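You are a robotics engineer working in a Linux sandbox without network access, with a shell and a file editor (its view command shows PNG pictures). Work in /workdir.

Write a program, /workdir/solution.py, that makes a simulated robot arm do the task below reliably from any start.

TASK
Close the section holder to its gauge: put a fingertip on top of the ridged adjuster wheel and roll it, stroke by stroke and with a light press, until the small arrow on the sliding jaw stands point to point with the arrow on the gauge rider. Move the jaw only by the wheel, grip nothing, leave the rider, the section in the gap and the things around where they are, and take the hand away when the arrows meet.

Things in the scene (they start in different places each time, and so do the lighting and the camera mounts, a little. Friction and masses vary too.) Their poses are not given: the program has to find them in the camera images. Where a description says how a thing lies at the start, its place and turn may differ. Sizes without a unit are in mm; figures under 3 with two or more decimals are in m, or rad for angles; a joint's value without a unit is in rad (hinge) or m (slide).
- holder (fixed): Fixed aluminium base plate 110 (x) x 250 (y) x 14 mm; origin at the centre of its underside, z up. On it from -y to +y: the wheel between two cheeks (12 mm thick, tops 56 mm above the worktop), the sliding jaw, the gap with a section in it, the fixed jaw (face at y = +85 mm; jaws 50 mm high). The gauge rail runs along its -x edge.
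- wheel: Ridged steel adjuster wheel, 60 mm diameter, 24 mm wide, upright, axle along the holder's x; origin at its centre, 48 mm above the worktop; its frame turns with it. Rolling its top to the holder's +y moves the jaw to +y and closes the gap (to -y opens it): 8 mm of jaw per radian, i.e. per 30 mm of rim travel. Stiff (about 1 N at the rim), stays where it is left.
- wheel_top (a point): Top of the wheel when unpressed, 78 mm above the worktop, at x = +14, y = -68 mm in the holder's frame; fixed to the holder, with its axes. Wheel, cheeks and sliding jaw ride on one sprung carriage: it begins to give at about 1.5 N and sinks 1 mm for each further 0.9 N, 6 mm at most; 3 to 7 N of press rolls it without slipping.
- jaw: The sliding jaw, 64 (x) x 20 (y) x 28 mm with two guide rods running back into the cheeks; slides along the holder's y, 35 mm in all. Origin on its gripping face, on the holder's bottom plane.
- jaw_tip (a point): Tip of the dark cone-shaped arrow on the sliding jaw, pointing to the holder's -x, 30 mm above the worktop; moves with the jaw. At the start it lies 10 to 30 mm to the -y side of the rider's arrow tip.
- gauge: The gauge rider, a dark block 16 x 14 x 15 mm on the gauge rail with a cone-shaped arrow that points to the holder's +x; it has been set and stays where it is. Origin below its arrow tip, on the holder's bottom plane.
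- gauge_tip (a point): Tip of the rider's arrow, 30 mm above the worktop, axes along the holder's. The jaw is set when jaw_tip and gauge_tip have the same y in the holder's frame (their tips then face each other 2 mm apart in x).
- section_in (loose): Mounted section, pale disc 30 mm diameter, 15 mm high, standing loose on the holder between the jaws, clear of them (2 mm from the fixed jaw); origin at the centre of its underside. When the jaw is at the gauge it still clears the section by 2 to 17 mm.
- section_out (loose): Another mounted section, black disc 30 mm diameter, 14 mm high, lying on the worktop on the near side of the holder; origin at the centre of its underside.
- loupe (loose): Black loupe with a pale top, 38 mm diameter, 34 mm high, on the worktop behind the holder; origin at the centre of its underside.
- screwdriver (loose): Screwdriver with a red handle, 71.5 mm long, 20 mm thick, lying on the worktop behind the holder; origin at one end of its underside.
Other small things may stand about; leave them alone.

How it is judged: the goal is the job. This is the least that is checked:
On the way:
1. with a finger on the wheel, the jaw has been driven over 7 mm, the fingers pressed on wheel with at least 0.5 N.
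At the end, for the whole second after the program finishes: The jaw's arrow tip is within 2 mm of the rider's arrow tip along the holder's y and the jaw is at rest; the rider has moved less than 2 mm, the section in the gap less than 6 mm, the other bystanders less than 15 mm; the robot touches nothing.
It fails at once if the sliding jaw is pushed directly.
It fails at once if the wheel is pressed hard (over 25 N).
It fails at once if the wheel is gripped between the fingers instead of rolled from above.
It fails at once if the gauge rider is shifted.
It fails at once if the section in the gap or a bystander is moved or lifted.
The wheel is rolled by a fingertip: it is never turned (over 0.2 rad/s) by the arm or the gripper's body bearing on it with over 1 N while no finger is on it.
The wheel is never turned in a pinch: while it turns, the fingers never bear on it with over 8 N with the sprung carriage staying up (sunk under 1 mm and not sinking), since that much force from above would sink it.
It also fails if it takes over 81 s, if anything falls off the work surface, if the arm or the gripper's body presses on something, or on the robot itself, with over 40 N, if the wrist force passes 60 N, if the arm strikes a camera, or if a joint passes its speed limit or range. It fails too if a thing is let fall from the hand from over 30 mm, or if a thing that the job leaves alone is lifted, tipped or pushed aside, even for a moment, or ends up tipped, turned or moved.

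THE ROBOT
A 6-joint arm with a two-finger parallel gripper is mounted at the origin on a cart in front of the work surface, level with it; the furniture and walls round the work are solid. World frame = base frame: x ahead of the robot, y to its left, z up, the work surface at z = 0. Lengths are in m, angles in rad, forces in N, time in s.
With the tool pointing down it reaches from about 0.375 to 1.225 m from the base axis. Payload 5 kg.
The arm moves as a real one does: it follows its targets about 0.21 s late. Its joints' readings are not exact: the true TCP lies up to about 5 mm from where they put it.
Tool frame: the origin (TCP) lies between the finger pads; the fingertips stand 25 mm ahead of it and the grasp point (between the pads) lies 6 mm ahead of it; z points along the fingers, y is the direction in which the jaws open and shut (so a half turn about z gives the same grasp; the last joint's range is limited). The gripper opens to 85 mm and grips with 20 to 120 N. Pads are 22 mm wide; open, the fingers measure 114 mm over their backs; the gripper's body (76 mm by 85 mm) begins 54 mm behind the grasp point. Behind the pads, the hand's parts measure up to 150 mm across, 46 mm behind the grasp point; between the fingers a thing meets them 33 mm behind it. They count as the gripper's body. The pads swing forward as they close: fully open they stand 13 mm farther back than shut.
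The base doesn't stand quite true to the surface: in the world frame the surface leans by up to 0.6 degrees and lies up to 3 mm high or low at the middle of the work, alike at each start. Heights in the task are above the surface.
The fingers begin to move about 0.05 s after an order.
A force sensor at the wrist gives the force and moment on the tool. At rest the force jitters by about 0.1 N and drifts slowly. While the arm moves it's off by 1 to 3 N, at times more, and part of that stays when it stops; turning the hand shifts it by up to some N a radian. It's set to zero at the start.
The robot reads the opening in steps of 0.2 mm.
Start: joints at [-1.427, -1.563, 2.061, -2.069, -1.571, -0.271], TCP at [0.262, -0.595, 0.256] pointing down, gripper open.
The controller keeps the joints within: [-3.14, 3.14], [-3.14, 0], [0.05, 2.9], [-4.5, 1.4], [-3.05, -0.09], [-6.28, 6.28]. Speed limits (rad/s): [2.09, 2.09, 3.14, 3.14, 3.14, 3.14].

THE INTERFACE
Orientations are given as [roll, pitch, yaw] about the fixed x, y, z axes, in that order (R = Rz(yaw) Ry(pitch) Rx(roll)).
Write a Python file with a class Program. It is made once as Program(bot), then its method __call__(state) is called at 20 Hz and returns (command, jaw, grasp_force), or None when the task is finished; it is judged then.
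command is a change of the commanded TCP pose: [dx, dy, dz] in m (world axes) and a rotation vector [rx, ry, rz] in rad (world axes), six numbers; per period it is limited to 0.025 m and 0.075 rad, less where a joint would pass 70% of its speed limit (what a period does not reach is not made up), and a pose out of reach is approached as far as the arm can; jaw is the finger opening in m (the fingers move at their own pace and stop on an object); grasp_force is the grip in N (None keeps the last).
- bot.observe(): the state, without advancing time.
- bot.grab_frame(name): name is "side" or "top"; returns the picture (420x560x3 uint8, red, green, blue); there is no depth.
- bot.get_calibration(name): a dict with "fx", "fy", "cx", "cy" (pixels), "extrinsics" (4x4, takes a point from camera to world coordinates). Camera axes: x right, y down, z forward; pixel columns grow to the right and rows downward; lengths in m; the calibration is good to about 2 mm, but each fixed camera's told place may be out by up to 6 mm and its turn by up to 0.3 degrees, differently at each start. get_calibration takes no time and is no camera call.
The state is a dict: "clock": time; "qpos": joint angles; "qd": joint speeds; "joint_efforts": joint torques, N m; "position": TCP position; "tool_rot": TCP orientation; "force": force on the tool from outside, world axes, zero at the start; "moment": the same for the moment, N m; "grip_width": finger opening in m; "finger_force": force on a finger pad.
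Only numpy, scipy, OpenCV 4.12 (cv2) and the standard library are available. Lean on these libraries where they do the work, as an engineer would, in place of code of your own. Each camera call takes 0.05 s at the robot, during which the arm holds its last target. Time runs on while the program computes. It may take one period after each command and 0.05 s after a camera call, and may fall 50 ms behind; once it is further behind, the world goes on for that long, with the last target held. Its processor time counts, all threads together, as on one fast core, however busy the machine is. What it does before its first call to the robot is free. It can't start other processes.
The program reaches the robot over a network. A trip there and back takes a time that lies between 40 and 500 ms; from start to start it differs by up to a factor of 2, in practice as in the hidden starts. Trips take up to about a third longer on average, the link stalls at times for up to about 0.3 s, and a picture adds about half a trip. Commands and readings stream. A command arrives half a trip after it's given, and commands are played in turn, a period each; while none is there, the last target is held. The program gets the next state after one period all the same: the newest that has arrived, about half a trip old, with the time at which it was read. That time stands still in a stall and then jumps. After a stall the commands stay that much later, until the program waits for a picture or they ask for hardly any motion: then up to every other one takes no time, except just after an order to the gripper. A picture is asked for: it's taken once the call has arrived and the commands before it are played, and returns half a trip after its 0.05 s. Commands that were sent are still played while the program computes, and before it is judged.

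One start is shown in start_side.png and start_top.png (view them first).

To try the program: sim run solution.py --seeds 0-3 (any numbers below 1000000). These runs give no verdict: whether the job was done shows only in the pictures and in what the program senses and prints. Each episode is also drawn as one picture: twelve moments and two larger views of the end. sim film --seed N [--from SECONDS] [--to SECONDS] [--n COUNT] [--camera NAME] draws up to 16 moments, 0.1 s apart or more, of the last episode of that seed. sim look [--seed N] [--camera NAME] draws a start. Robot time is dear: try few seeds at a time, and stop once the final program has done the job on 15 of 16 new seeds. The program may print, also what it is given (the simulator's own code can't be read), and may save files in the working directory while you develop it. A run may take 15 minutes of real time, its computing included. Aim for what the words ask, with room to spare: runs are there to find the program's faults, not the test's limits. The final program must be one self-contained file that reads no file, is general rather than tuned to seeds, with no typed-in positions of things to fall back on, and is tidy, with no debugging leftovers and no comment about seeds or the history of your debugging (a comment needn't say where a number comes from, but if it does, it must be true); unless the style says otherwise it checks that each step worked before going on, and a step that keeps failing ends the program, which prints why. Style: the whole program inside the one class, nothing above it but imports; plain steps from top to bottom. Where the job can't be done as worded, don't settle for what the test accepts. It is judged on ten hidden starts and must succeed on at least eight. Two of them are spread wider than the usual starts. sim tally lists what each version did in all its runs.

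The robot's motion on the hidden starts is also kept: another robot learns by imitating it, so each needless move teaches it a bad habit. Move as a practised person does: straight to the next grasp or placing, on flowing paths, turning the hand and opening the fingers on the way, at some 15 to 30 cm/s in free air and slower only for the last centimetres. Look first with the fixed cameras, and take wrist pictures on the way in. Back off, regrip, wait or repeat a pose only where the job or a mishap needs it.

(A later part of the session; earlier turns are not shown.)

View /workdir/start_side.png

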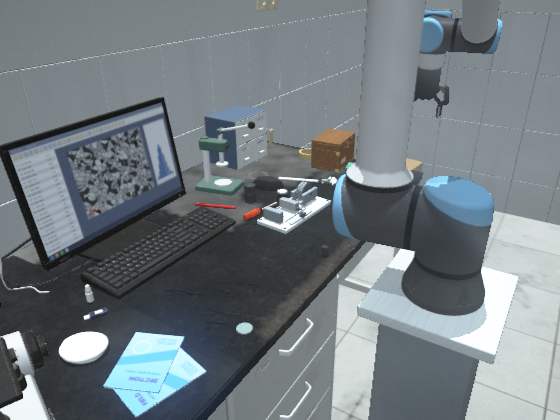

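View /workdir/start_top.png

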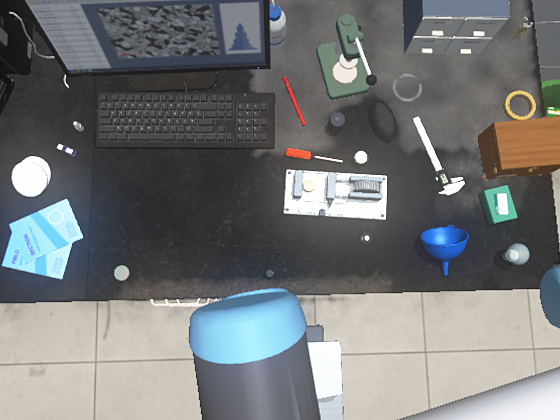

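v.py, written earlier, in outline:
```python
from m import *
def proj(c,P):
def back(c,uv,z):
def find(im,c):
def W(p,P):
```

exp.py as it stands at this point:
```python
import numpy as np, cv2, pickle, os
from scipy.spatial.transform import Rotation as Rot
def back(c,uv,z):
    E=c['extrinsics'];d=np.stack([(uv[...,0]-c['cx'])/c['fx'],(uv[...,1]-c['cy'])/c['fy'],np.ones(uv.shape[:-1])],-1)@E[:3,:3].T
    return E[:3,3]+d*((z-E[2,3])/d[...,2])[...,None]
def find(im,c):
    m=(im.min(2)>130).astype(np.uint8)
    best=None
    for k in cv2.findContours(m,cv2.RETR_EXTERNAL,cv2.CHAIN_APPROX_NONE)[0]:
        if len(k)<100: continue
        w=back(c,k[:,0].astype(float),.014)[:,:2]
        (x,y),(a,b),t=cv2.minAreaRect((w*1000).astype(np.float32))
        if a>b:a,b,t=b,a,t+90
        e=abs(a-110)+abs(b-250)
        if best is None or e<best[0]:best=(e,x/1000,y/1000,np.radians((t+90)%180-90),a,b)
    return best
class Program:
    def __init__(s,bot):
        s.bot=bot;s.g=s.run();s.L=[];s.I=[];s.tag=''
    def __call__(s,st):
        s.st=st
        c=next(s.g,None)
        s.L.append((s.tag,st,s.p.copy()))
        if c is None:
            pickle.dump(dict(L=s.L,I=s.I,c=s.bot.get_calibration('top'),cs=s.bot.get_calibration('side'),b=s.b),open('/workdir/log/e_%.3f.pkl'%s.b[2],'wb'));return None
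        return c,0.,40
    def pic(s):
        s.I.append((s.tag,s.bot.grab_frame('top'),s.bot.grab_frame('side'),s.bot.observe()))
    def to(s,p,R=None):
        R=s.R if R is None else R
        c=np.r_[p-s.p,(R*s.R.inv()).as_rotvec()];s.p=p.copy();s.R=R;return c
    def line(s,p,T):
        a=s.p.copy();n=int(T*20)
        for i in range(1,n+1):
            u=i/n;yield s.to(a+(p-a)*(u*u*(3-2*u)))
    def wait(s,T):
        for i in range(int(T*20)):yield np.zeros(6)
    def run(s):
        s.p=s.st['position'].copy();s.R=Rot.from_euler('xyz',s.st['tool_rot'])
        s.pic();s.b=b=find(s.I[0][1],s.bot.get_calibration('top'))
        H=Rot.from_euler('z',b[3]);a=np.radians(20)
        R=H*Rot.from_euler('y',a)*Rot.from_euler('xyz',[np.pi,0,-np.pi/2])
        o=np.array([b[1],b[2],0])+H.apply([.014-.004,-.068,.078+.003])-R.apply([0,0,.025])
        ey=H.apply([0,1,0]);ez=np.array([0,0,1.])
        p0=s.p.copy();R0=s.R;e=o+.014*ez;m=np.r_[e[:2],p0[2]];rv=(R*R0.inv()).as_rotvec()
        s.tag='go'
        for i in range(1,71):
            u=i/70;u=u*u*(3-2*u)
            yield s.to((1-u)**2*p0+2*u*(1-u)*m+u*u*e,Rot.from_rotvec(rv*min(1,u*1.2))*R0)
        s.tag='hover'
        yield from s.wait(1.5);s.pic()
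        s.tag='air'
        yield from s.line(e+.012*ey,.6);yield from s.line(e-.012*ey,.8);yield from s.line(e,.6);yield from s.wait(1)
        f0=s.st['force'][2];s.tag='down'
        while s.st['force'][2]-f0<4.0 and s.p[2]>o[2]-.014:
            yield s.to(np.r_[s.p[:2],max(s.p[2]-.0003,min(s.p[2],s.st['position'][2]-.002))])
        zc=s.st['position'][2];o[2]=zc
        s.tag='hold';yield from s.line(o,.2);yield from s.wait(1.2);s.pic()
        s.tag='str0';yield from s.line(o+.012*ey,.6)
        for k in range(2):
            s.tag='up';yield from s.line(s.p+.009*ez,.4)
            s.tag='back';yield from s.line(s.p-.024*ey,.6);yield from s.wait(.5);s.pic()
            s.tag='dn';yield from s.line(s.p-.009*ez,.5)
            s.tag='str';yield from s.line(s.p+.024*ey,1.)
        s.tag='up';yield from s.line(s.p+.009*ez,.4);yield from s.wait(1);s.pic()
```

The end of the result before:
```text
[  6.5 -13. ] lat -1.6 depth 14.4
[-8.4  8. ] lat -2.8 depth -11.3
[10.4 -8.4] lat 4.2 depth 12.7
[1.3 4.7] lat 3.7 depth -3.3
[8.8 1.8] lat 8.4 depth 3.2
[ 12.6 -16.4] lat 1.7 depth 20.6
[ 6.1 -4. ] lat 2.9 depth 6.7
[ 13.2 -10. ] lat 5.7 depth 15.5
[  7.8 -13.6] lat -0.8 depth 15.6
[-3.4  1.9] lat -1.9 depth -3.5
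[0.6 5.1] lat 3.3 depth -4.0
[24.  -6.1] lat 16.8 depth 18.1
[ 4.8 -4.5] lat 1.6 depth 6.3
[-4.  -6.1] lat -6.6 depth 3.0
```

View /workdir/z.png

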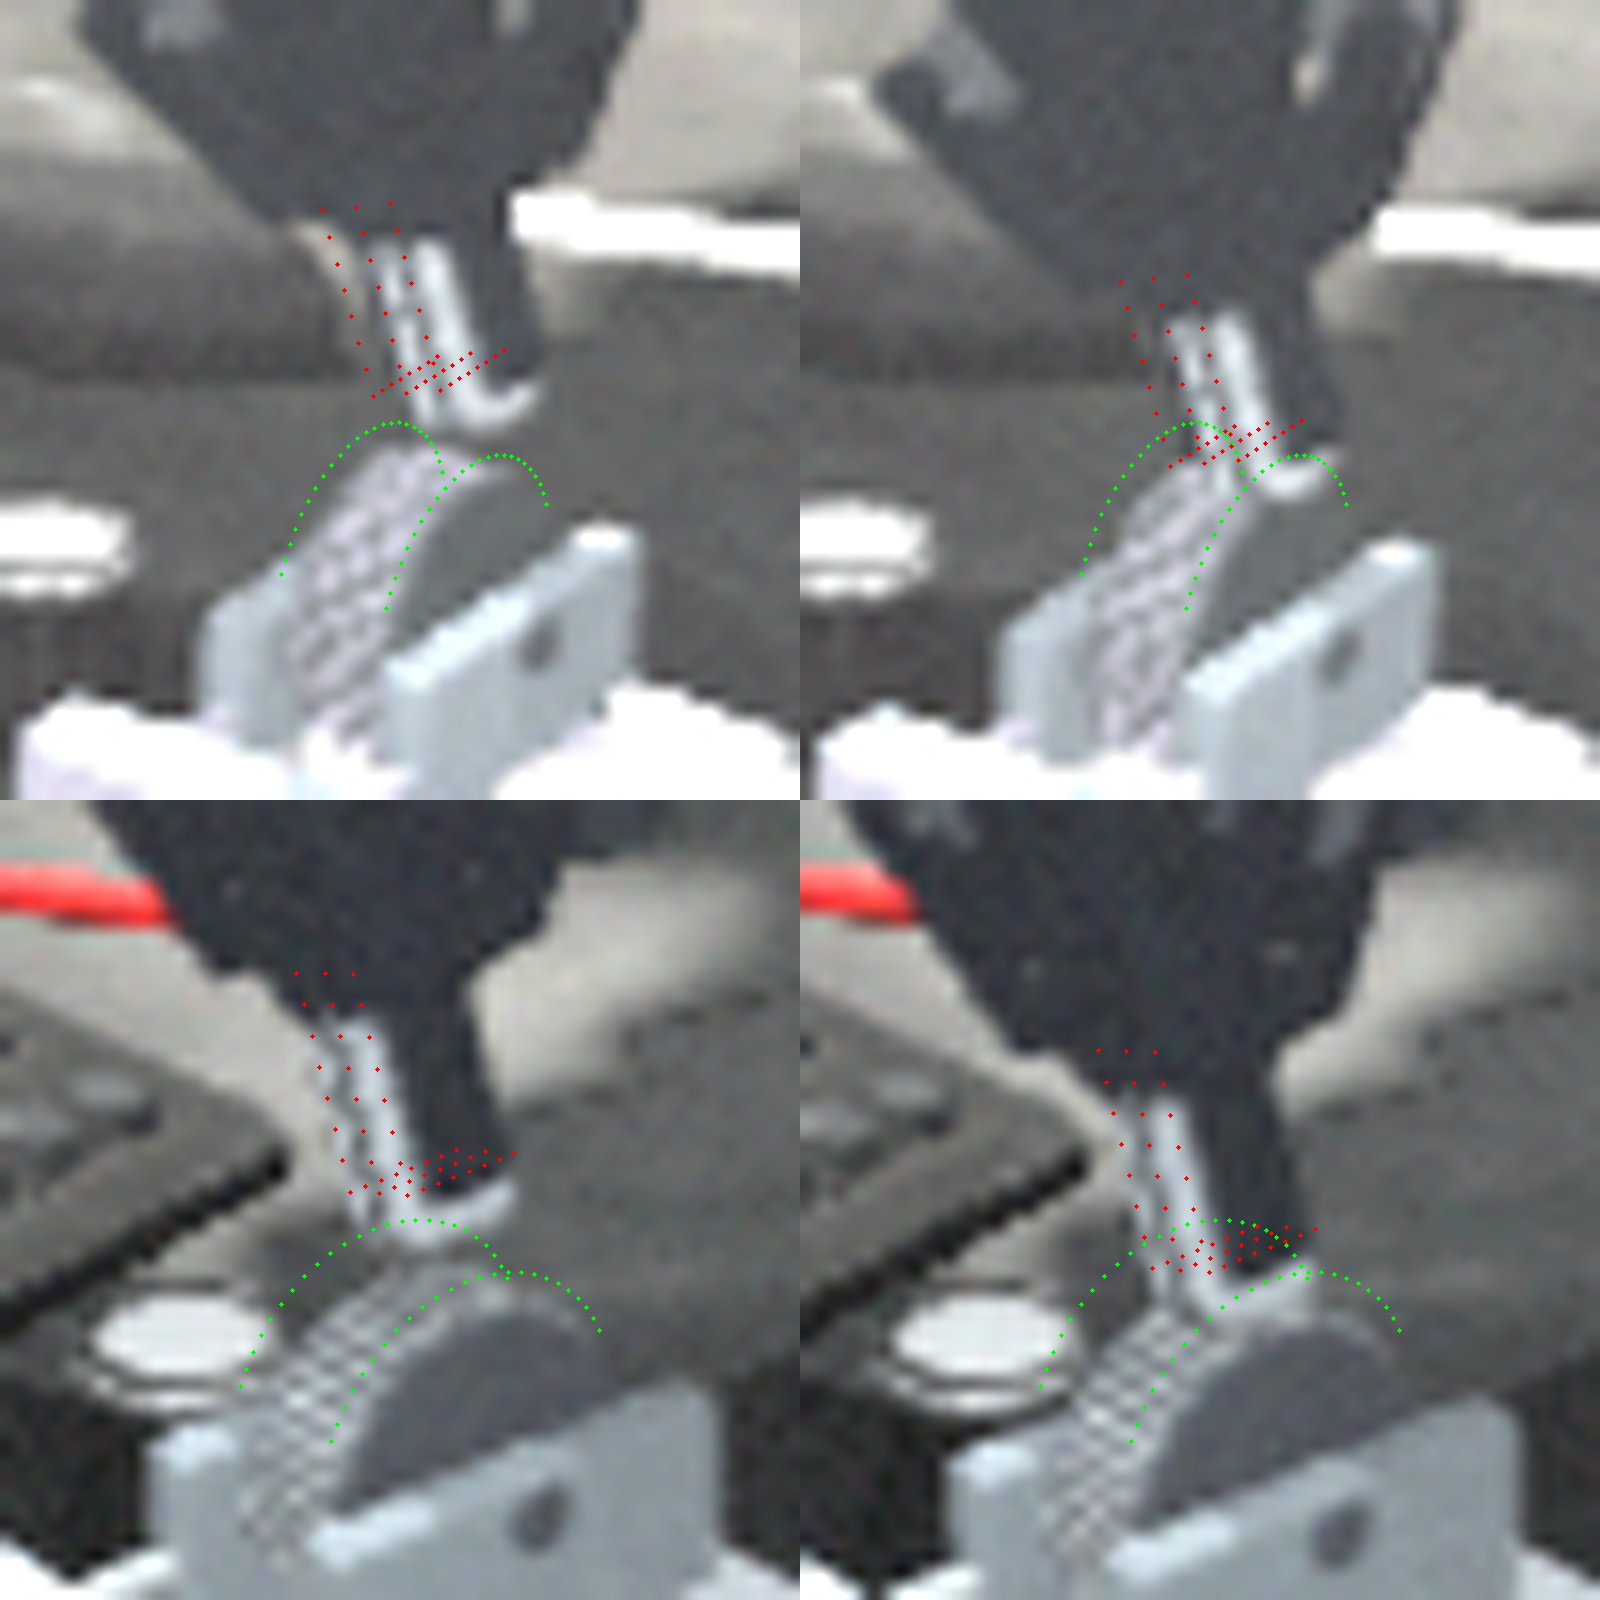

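```bash
cd /workdir; python3 - <<'E'
s=open('exp.py').read().replace('radians(20)','radians(25)').replace("log/e_","log/p_")
s=s[:s.index("        s.tag='air'")]+'''        ex=H.apply([1,0,0]);top=o[2]+.007
        for dx,dy in [(x,0) for x in(-24,-20,-16,-12,-6,0,6,10,14,18,22,26)]+[(2,y) for y in(-24,-18,-12,12,18,24)]:
            q=o+(dx*ex+dy*ey)/1000;q[2]=top
            yield from s.line(q,.3);yield from s.wait(.5)
            while s.st['force'][2]<1.3 and np.linalg.norm(s.st['force'])<2.5 and s.p[2]>o[2]-.006:
                yield s.to(np.r_[s.p[:2],max(s.p[2]-.0005,min(s.p[2],s.st['position'][2]-.003))])
            print(dx,dy,'%.1f'%((s.st['position'][2]-o[2])*1000),np.round(H.inv().apply(s.st['force']),1))
            yield from s.line(q,.3)
'''
open('exp2.py','w').write(s)
E
sim run exp2.py --seeds 4,9
```

```text
seed 4: ran (52.23 s)
  peaks (forces smoothed over 0.04 s; joint_speed as a share of its limit): {'wrist_N': 3.24, 'joint_speed': 0.27}
  printed:
    -24 0 -3.9 [0.3 0.3 0.3]
    -20 0 -3.4 [0.2 0.  0.4]
    -16 0 -3.6 [ 0.  -0.1  0.4]
    -12 0 -1.7 [-0.1  0.7  2.4]
    -6 0 0.8 [-0.4  0.2  1.6]
    0 0 2.4 [0.1 0.5 1.9]
    6 0 2.6 [0.3 0.5 2.1]
    10 0 2.7 [0.1 0.2 1.3]
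    14 0 2.6 [-0.1  0.2  1.8]
    18 0 2.5 [0.2 0.6 1.9]
    22 0 1.1 [-0.3  0.1  1.9]
    26 0 -0.7 [-0.1  0.4  1.8]
    2 -24 -2.3 [0.1 0.3 1.6]
    2 -18 0.4 [0.2 0.4 1.6]
    2 -12 2.1 [0.3 0.5 1.5]
    2 12 2.1 [-0.2  0.3  1.7]
    2 18 0.4 [-0.2 -0.3  2. ]
    2 24 -2.2 [-0.1 -0.1  1.4]
seed 9: ran (55.62 s)
  peaks (forces smoothed over 0.04 s; joint_speed as a share of its limit): {'wrist_N': 3.39, 'joint_speed': 0.24}
  printed:
    -24 0 -1.8 [-0.4  0.4  1.7]
    -20 0 -1.3 [-0.9  0.1  1.5]
    -16 0 2.2 [-0.3  0.2  1.8]
    -12 0 1.9 [-0.4  0.3  1.6]
    -6 0 2.2 [-0.2  0.2  1.5]
    0 0 2.2 [ 0.  -0.1  1.7]
    6 0 1.8 [-0.5  0.1  1.7]
    10 0 0.2 [-0.6 -0.2  1.4]
    14 0 -1.7 [-0.4  0.1  1.8]
    18 0 -3.4 [-0.2 -0.3 -0.1]
    22 0 -3.3 [ 0.1 -0.3 -0. ]
    26 0 -3.5 [-0.1 -0.1 -0.1]
    2 -24 -2.8 [-0.2  0.1  1.3]
    2 -18 -0.2 [-0.2 -0.   1.7]
    2 -12 1.6 [-0.1  0.2  1.7]
    2 12 1.9 [0.  0.1 1.4]
    2 18 0.2 [-0.3 -0.3  1.5]
    2 24 -2.6 [-0.3 -0.1  1.7]
seed 4 drawn, picture: /workdir/pics/film_18_4.png
seed 9 drawn, picture: /workdir/pics/film_18_9.png
2 run
```

```bash
cd /workdir; cat > c.py <<'E'
from v import *
from scipy.ndimage import gaussian_filter1d as g1
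ys=np.arange(-40,70,.25)
def est(g,c,p,xs,z,half,frac):
    r=rect(g,c,p,xs,ys,z,cv2.INTER_LINEAR);pr=r.mean(0)
    i=np.argmin(g1(pr,half*2));w=np.abs(ys-ys[i])<half+5
    dark=np.percentile(r[:,np.abs(ys-ys[i])<half*.6],50);B=np.percentile(r[:,np.abs(ys-ys[i])<half+12],75)
    T=dark+frac*(B-dark)
    a=np.clip((T-r)/(.4*(B-dark))+.5,0,1)[:,w].sum(0)
    return (a@ys[w])/a.sum(),a.sum()/len(xs)*.25,dark,B
def jawtop(g,c,p,y):
    pr=rect(g,c,p,np.arange(-10,40,1.),ys,50,cv2.INTER_CUBIC).mean(0);return pr
if __name__=='__main__':
  img=np.full((14*130,900,3),255,np.uint8)
  for k,d in enumerate(D):
    c=d['top_c'];b=find(d['top'][0],c);p=b[1:4];g=cv2.cvtColor(d['top'][0],cv2.COLOR_RGB2GRAY).astype(np.float32)
    J=[est(g,c,p,np.arange(-33,-21,.5),30,4,f) for f in(.25,.4,.55)];G=[est(g,c,p,np.arange(-51,-43,.5),28,7,f) for f in(.25,.4,.55)]
    print(k,np.round([j[0] for j in J],2),np.round(J[1][1:]),np.round([j[0] for j in G],2),np.round(G[1][1:],1))
    for pr,y0,x0 in((jawtop(g,c,p,0),J[1][0],150),(rect(g,c,p,np.arange(-33,-21,.5),ys,30).mean(0),J[1][0],450),(rect(g,c,p,np.arange(-51,-43,.5),ys,28).mean(0),G[1][0],750)):
        m=np.abs(ys-y0)<18
        cv2.polylines(img,[np.c_[x0+(ys[m]-y0)*8,k*130+135-pr[m]*.48].astype(np.int32)],False,(0,0,0))
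        for e in ((-10,10) if x0==150 else (-4,4) if x0==450 else (-7,7)):cv2.line(img,(x0+e*8,k*130+5),(x0+e*8,k*130+120),(0,0,255))
  cv2.imwrite('z.png',np.hstack([img[:910],img[910:]]))
  # rider height from the side view
  o=[]
  for k,d in enumerate(D[:12]):
    b=find(d['top'][0],d['top_c']);p=b[1:4];g=cv2.cvtColor(d['top'][0],cv2.COLOR_RGB2GRAY).astype(np.float32)
    y=est(g,d['top_c'],p,np.arange(-51,-43,.5),28,7,.4)[0];c=d['side_c'];sg=d['side'][0].min(2).astype(np.float32)
    sg=cv2.GaussianBlur(sg,(0,0),.8)-cv2.GaussianBlur(sg,(0,0),2)
    S=proj(c,W(p,np.array([[-45,115,14.5],[-45,-115,14.5],[45,115,14.5]])/1000))
    from scipy.ndimage import map_coordinates as mc
    sh=min(((a,b) for a in np.arange(-6,6,.2) for b in np.arange(-4,4,.2)),key=lambda s:np.maximum(mc(sg,(S+s).T[::-1],order=1),-15).sum()+.2*mc(sg,(S+s).T[::-1],order=1).sum())
    u,v=(proj(c,W(p,np.array([-48,y,28])/1000))+sh).astype(int)
    z=cv2.resize(d['side'][0][v-12:v+12,u-15:u+15,::-1],None,fx=16,fy=16,interpolation=cv2.INTER_CUBIC)
    for P,col in [([x,y+e,h],(0,0,255)) for x in(-56,-40) for e in(-7,7) for h in(20,35)]+[([-55,y+e,14],(0,160,0)) for e in range(-40,40,8)]:
        cv2.circle(z,tuple(((proj(c,W(p,np.array(P)/1000))+sh-[u-15,v-12]+.5)*16).astype(int).tolist()),3,col,-1)
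    o.append(z)
  cv2.imwrite('z2.png',np.vstack([np.hstack(o[i:i+4]) for i in range(0,12,4)]))
E
python3 c.py
```

View /workdir/z.png

View /workdir/z2.png

```text
0 [15.56 15.59 15.6 ] [ 10. 122. 251.] [30.77 30.48 30.38] [ 14.5 118.3 239.4]
1 [9.2  9.1  8.92] [  9. 115. 255.] [37.87 37.91 37.97] [ 13.6 117.  252.9]
2 [9.98 9.9  9.81] [  6.  94. 255.] [39.57 39.43 39.32] [ 13.3 110.9 252.3]
3 [9.32 8.96 8.89] [ 10. 116. 253.] [30.55 30.15 29.68] [ 17.8 103.3 247.2]
4 [11.55 11.42 11.31] [  8. 124. 253.] [30.43 30.36 30.24] [ 14.7 118.2 249.1]
5 [12.16 12.2  12.17] [  7. 110. 253.] [37.14 37.01 36.94] [ 13.8 103.7 253. ]
6 [13.59 13.55 13.44] [  8. 117. 251.] [27.61 27.47 27.35] [ 12.7 112.3 252.2]
7 [9.69 9.81 9.86] [  9.  96. 254.] [27.15 27.31 27.35] [ 15.   99.  248.2]
8 [14.2  14.18 14.09] [  8. 115. 254.] [26.82 26.89 26.96] [ 13.6 101.8 254.4]
9 [11.8  12.26 12.54] [ 11. 108. 253.] [36.93 36.78 36.69] [ 13.5  95.6 252.1]
10 [15.39 15.4  15.42] [  8. 132. 255.] [30.95 30.83 30.75] [ 13.7 125.8 242.4]
11 [14.29 14.06 13.5 ] [  7. 118. 247.] [27.42 27.27 27.04] [ 14.3 124.1 252.7]
12 [14.31 14.21 14.13] [  8. 112. 255.] [38.47 38.57 38.57] [ 13.8 113.2 255. ]
13 [14.32 14.18 14.06] [  7. 135. 255.] [36.57 36.35 36.18] [ 13.9 130.3 253.3]
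```

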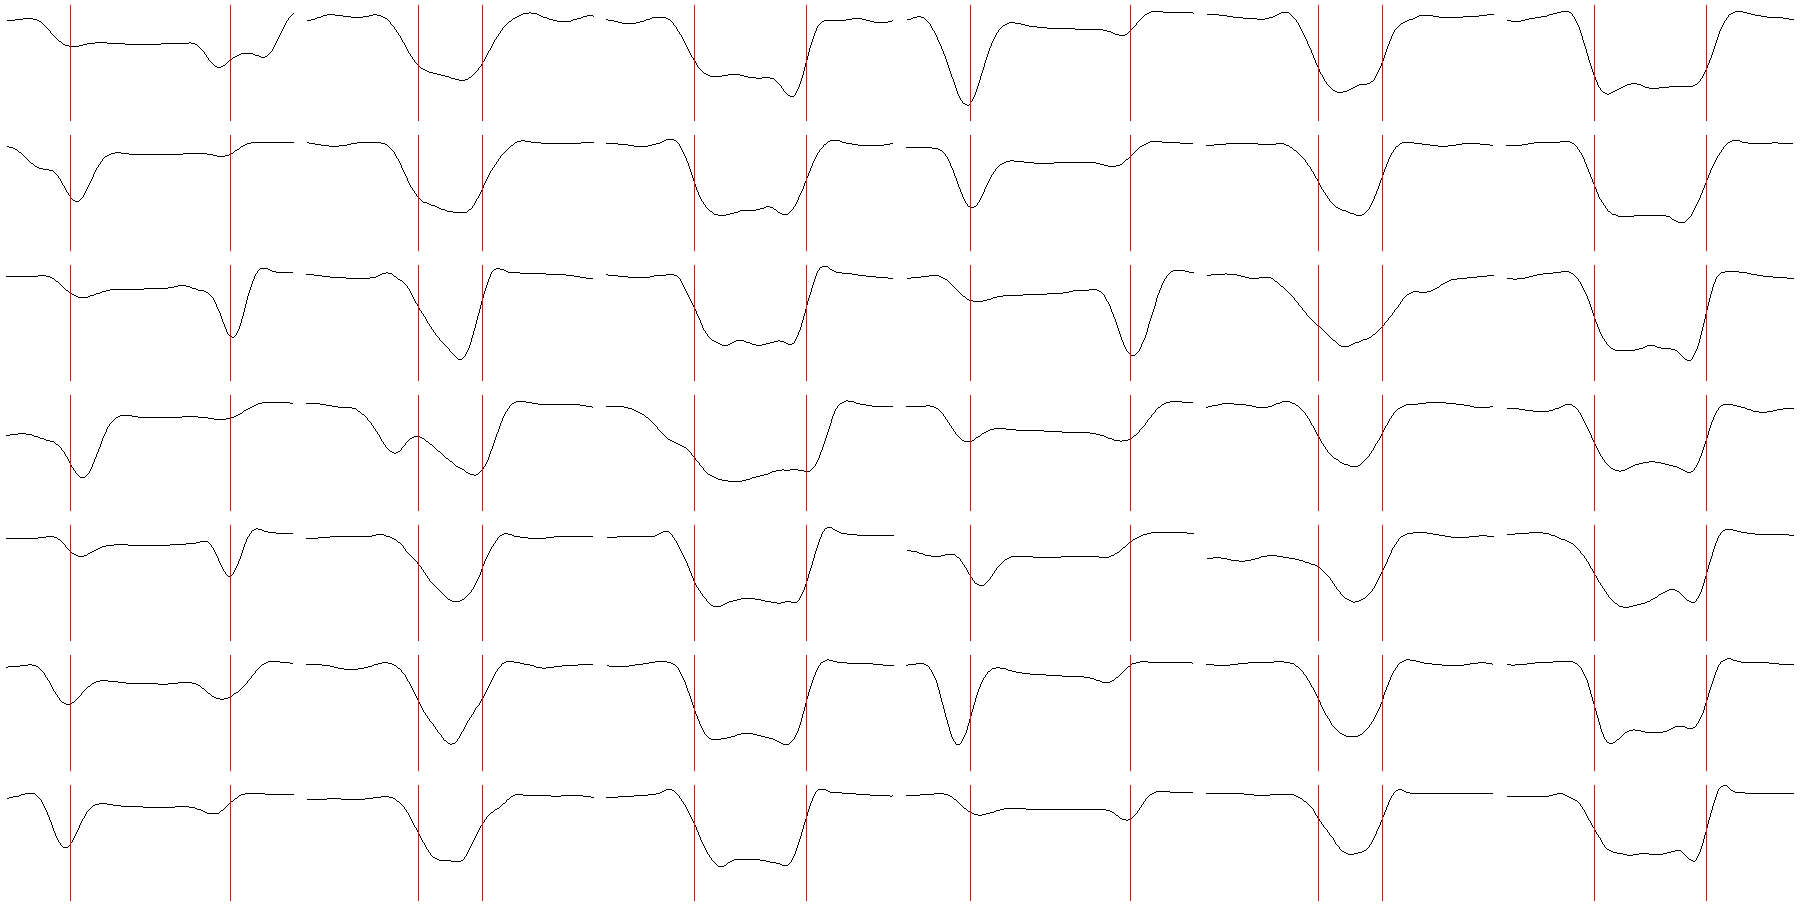

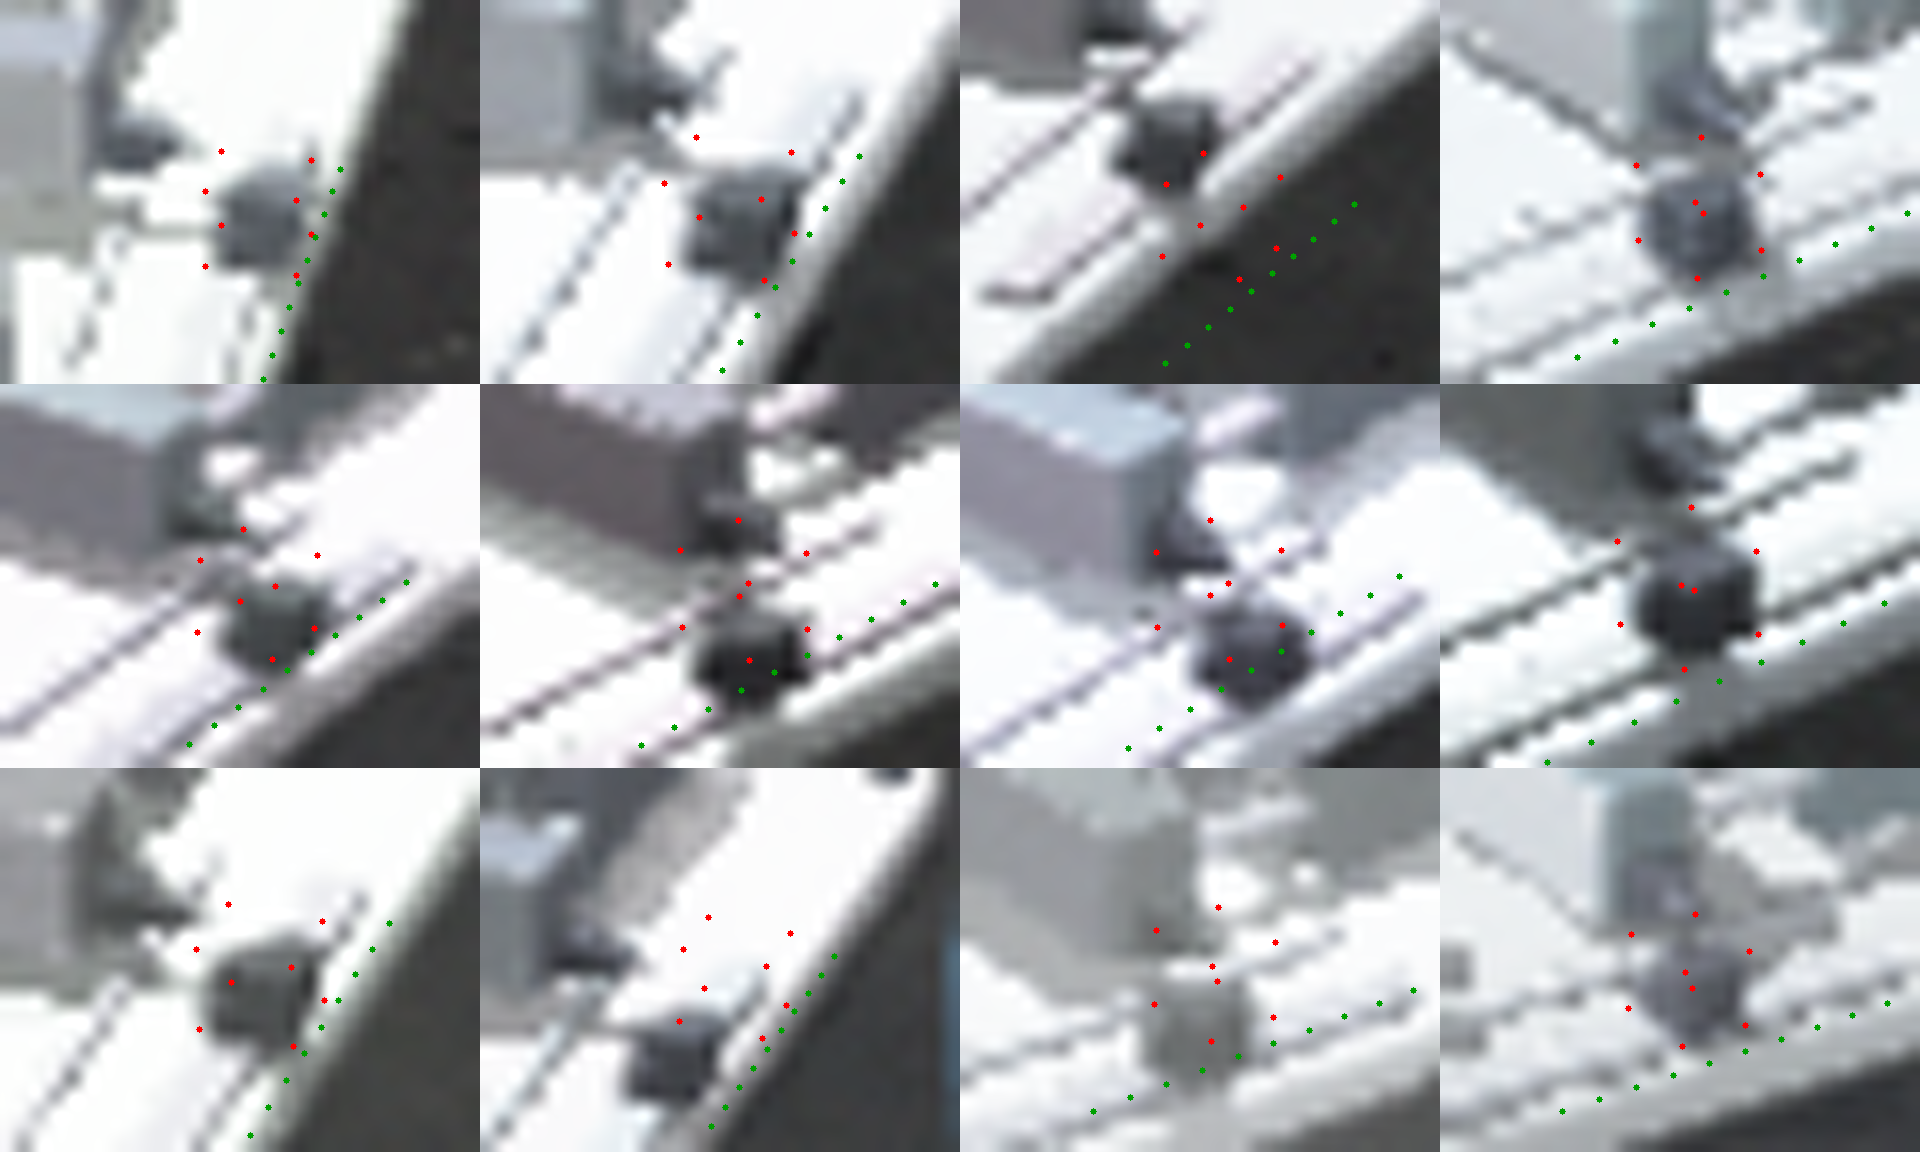

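```bash
cd /workdir; cat > d.py <<'E'
from c import *
A=[];B=[];xs=np.arange(-12,-60,-.25);dy=np.arange(-14,14.1,.25)
Z=[]
for k,d in enumerate(D):
    c=d['top_c'];p=find(d['top'][0],c)[1:4];g=cv2.cvtColor(d['top'][0],cv2.COLOR_RGB2GRAY).astype(np.float32)
    J=est(g,c,p,np.arange(-33,-21,.5),30,4,.35)[0];G=est(g,c,p,np.arange(-51,-43,.5),25,7,.35)[0];Z.append((g,c,p,J,G))
    if k not in(3,9,11,0):A.append(rect(g,c,p,xs,J+dy,30));B.append(rect(g,c,p,xs,G+dy,25))
A=np.mean(A,0);B=np.mean(B,0)
for i in range(0,len(xs),6):print(xs[i],'%.1f %.0f | %.1f %.0f'%((A[i]<180).sum()/8,A[i].min(),(B[i]<180).sum()/8,B[i].min()))
def tm(g,c,p,x,h,z):
    from scipy.ndimage import map_coordinates as mc
    s=0;y=np.arange(-10,60,.1)
    for side in(-1,1):
        for o in(-1,1):
            Y=y[:,None]+side*(h+o*1.3);uv=proj(c,W(p,np.stack([x+0*Y,Y,z+0*Y],-1)/1000))
            s=s+o*mc(g,[uv[...,1],uv[...,0]],order=3).mean(1)/2
    return y[s.argmax()],s.max()
x=np.arange(-34,-22,.5);x2=np.arange(-51,-43,.5)
for k,(g,c,p,J,G) in enumerate(Z):
    a=tm(g,c,p,x,(x+39)*.36,30);b=tm(g,c,p,x2,7,25)
    print(k,'%.2f %.2f (%.0f) | %.2f %.2f (%.0f) | gap diff %.2f'%(J,a[0]-J,a[1],G,b[0]-G,b[1],b[0]-G-a[0]+J))
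cv2.imwrite('z.png',cv2.resize(np.hstack([A,B]),None,fx=4,fy=4))
E
python3 d.py
```

View /workdir/z.png

```text
-12.0 3.1 145 | 0.0 189
-13.5 10.4 113 | 2.8 157
-15.0 10.1 77 | 3.0 146
-16.5 9.1 72 | 1.4 166
-18.0 7.1 105 | 0.0 182
-19.5 5.9 127 | 0.0 194
-21.0 5.4 136 | 0.0 202
-22.5 5.2 121 | 0.0 191
-24.0 5.5 97 | 0.2 177
-25.5 5.1 90 | 0.2 177
-27.0 4.5 85 | 0.0 187
-28.5 3.8 86 | 0.0 200
-30.0 3.1 89 | 0.0 207
-31.5 2.5 96 | 0.0 213
-33.0 1.9 123 | 0.0 223
-34.5 0.9 169 | 0.0 234
-36.0 0.0 215 | 0.0 246
-37.5 0.0 248 | 0.0 251
-39.0 0.0 249 | 0.0 220
-40.5 0.0 233 | 1.9 147
-42.0 0.0 203 | 5.8 89
-43.5 0.0 181 | 7.0 86
-45.0 1.5 172 | 7.1 87
-46.5 1.1 173 | 7.1 97
-48.0 0.0 181 | 7.2 107
-49.5 0.0 183 | 7.5 109
-51.0 0.6 177 | 7.8 110
-52.5 0.0 183 | 7.8 117
-54.0 0.0 190 | 7.8 113
-55.5 0.0 182 | 8.4 91
-57.0 9.2 129 | 14.1 62
-58.5 14.1 64 | 14.1 43
Traceback (most recent call last):
  File "/workdir/d.py", line 20, in <module>
    a=tm(g,c,p,x,(x+39)*.36,30);b=tm(g,c,p,x2,7,25)
                                  ~~^^^^^^^^^^^^^^^
  File "/workdir/d.py", line 15, in tm
    Y=y[:,None]+side*(h+o*1.3);uv=proj(c,W(p,np.stack([x+0*Y,Y,z+0*Y],-1)/1000))
                                             ~~~~~~~~^^^^^^^^^^^^^^^^^^^^
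ValueError: all input arrays must have the same shape
```

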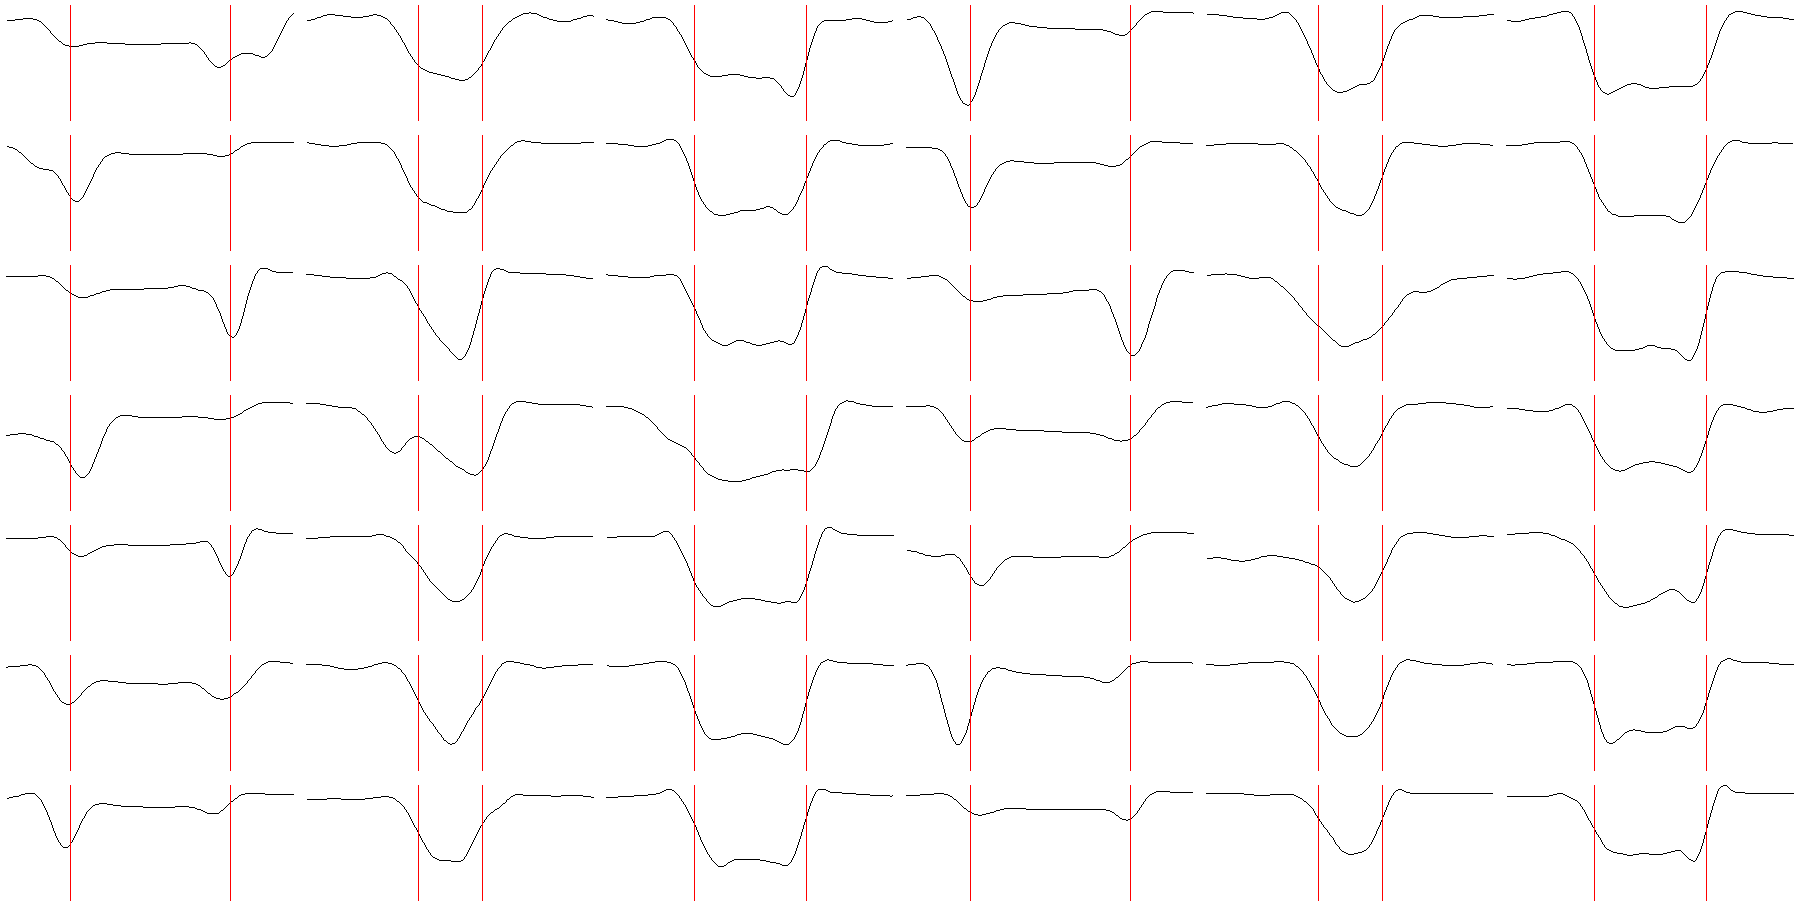

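```bash
cd /workdir; sed -i 's/(x+39)\*.36/np.minimum((x+37.5)*.41,5.3)/; s/x2,7,25/x2,7.1+0*x2,25/; s/^for i in range(0,len(xs),6).*//' d.py; python3 d.py
```

```text
0 15.58 -1.28 (59) | 30.47 -0.27 (100) | gap diff 1.01
1 9.14 0.76 (82) | 38.12 -0.02 (108) | gap diff -0.78
2 9.92 0.28 (125) | 39.21 0.19 (111) | gap diff -0.09
3 9.07 1.93 (101) | 30.55 2.05 (74) | gap diff 0.12
4 11.46 0.24 (110) | 30.36 0.34 (104) | gap diff 0.10
5 12.19 0.01 (116) | 37.25 -0.05 (123) | gap diff -0.06
6 13.57 -0.17 (103) | 27.74 -0.24 (106) | gap diff -0.07
7 9.77 0.23 (118) | 27.87 0.03 (102) | gap diff -0.20
8 14.20 -0.10 (115) | 27.08 -0.18 (97) | gap diff -0.08
9 12.13 -1.03 (69) | 36.45 -0.15 (130) | gap diff 0.87
10 15.39 0.11 (93) | 31.07 -0.07 (99) | gap diff -0.18
11 14.17 0.73 (100) | 27.36 0.24 (98) | gap diff -0.49
12 14.24 0.06 (125) | 39.12 0.18 (128) | gap diff 0.13
13 14.23 -0.03 (102) | 36.42 0.08 (106) | gap diff 0.10
[ WARN:0@2.453] global loadsave.cpp:1063 imwrite_ Unsupported depth image for selected encoder is fallbacked to CV_8U.
```

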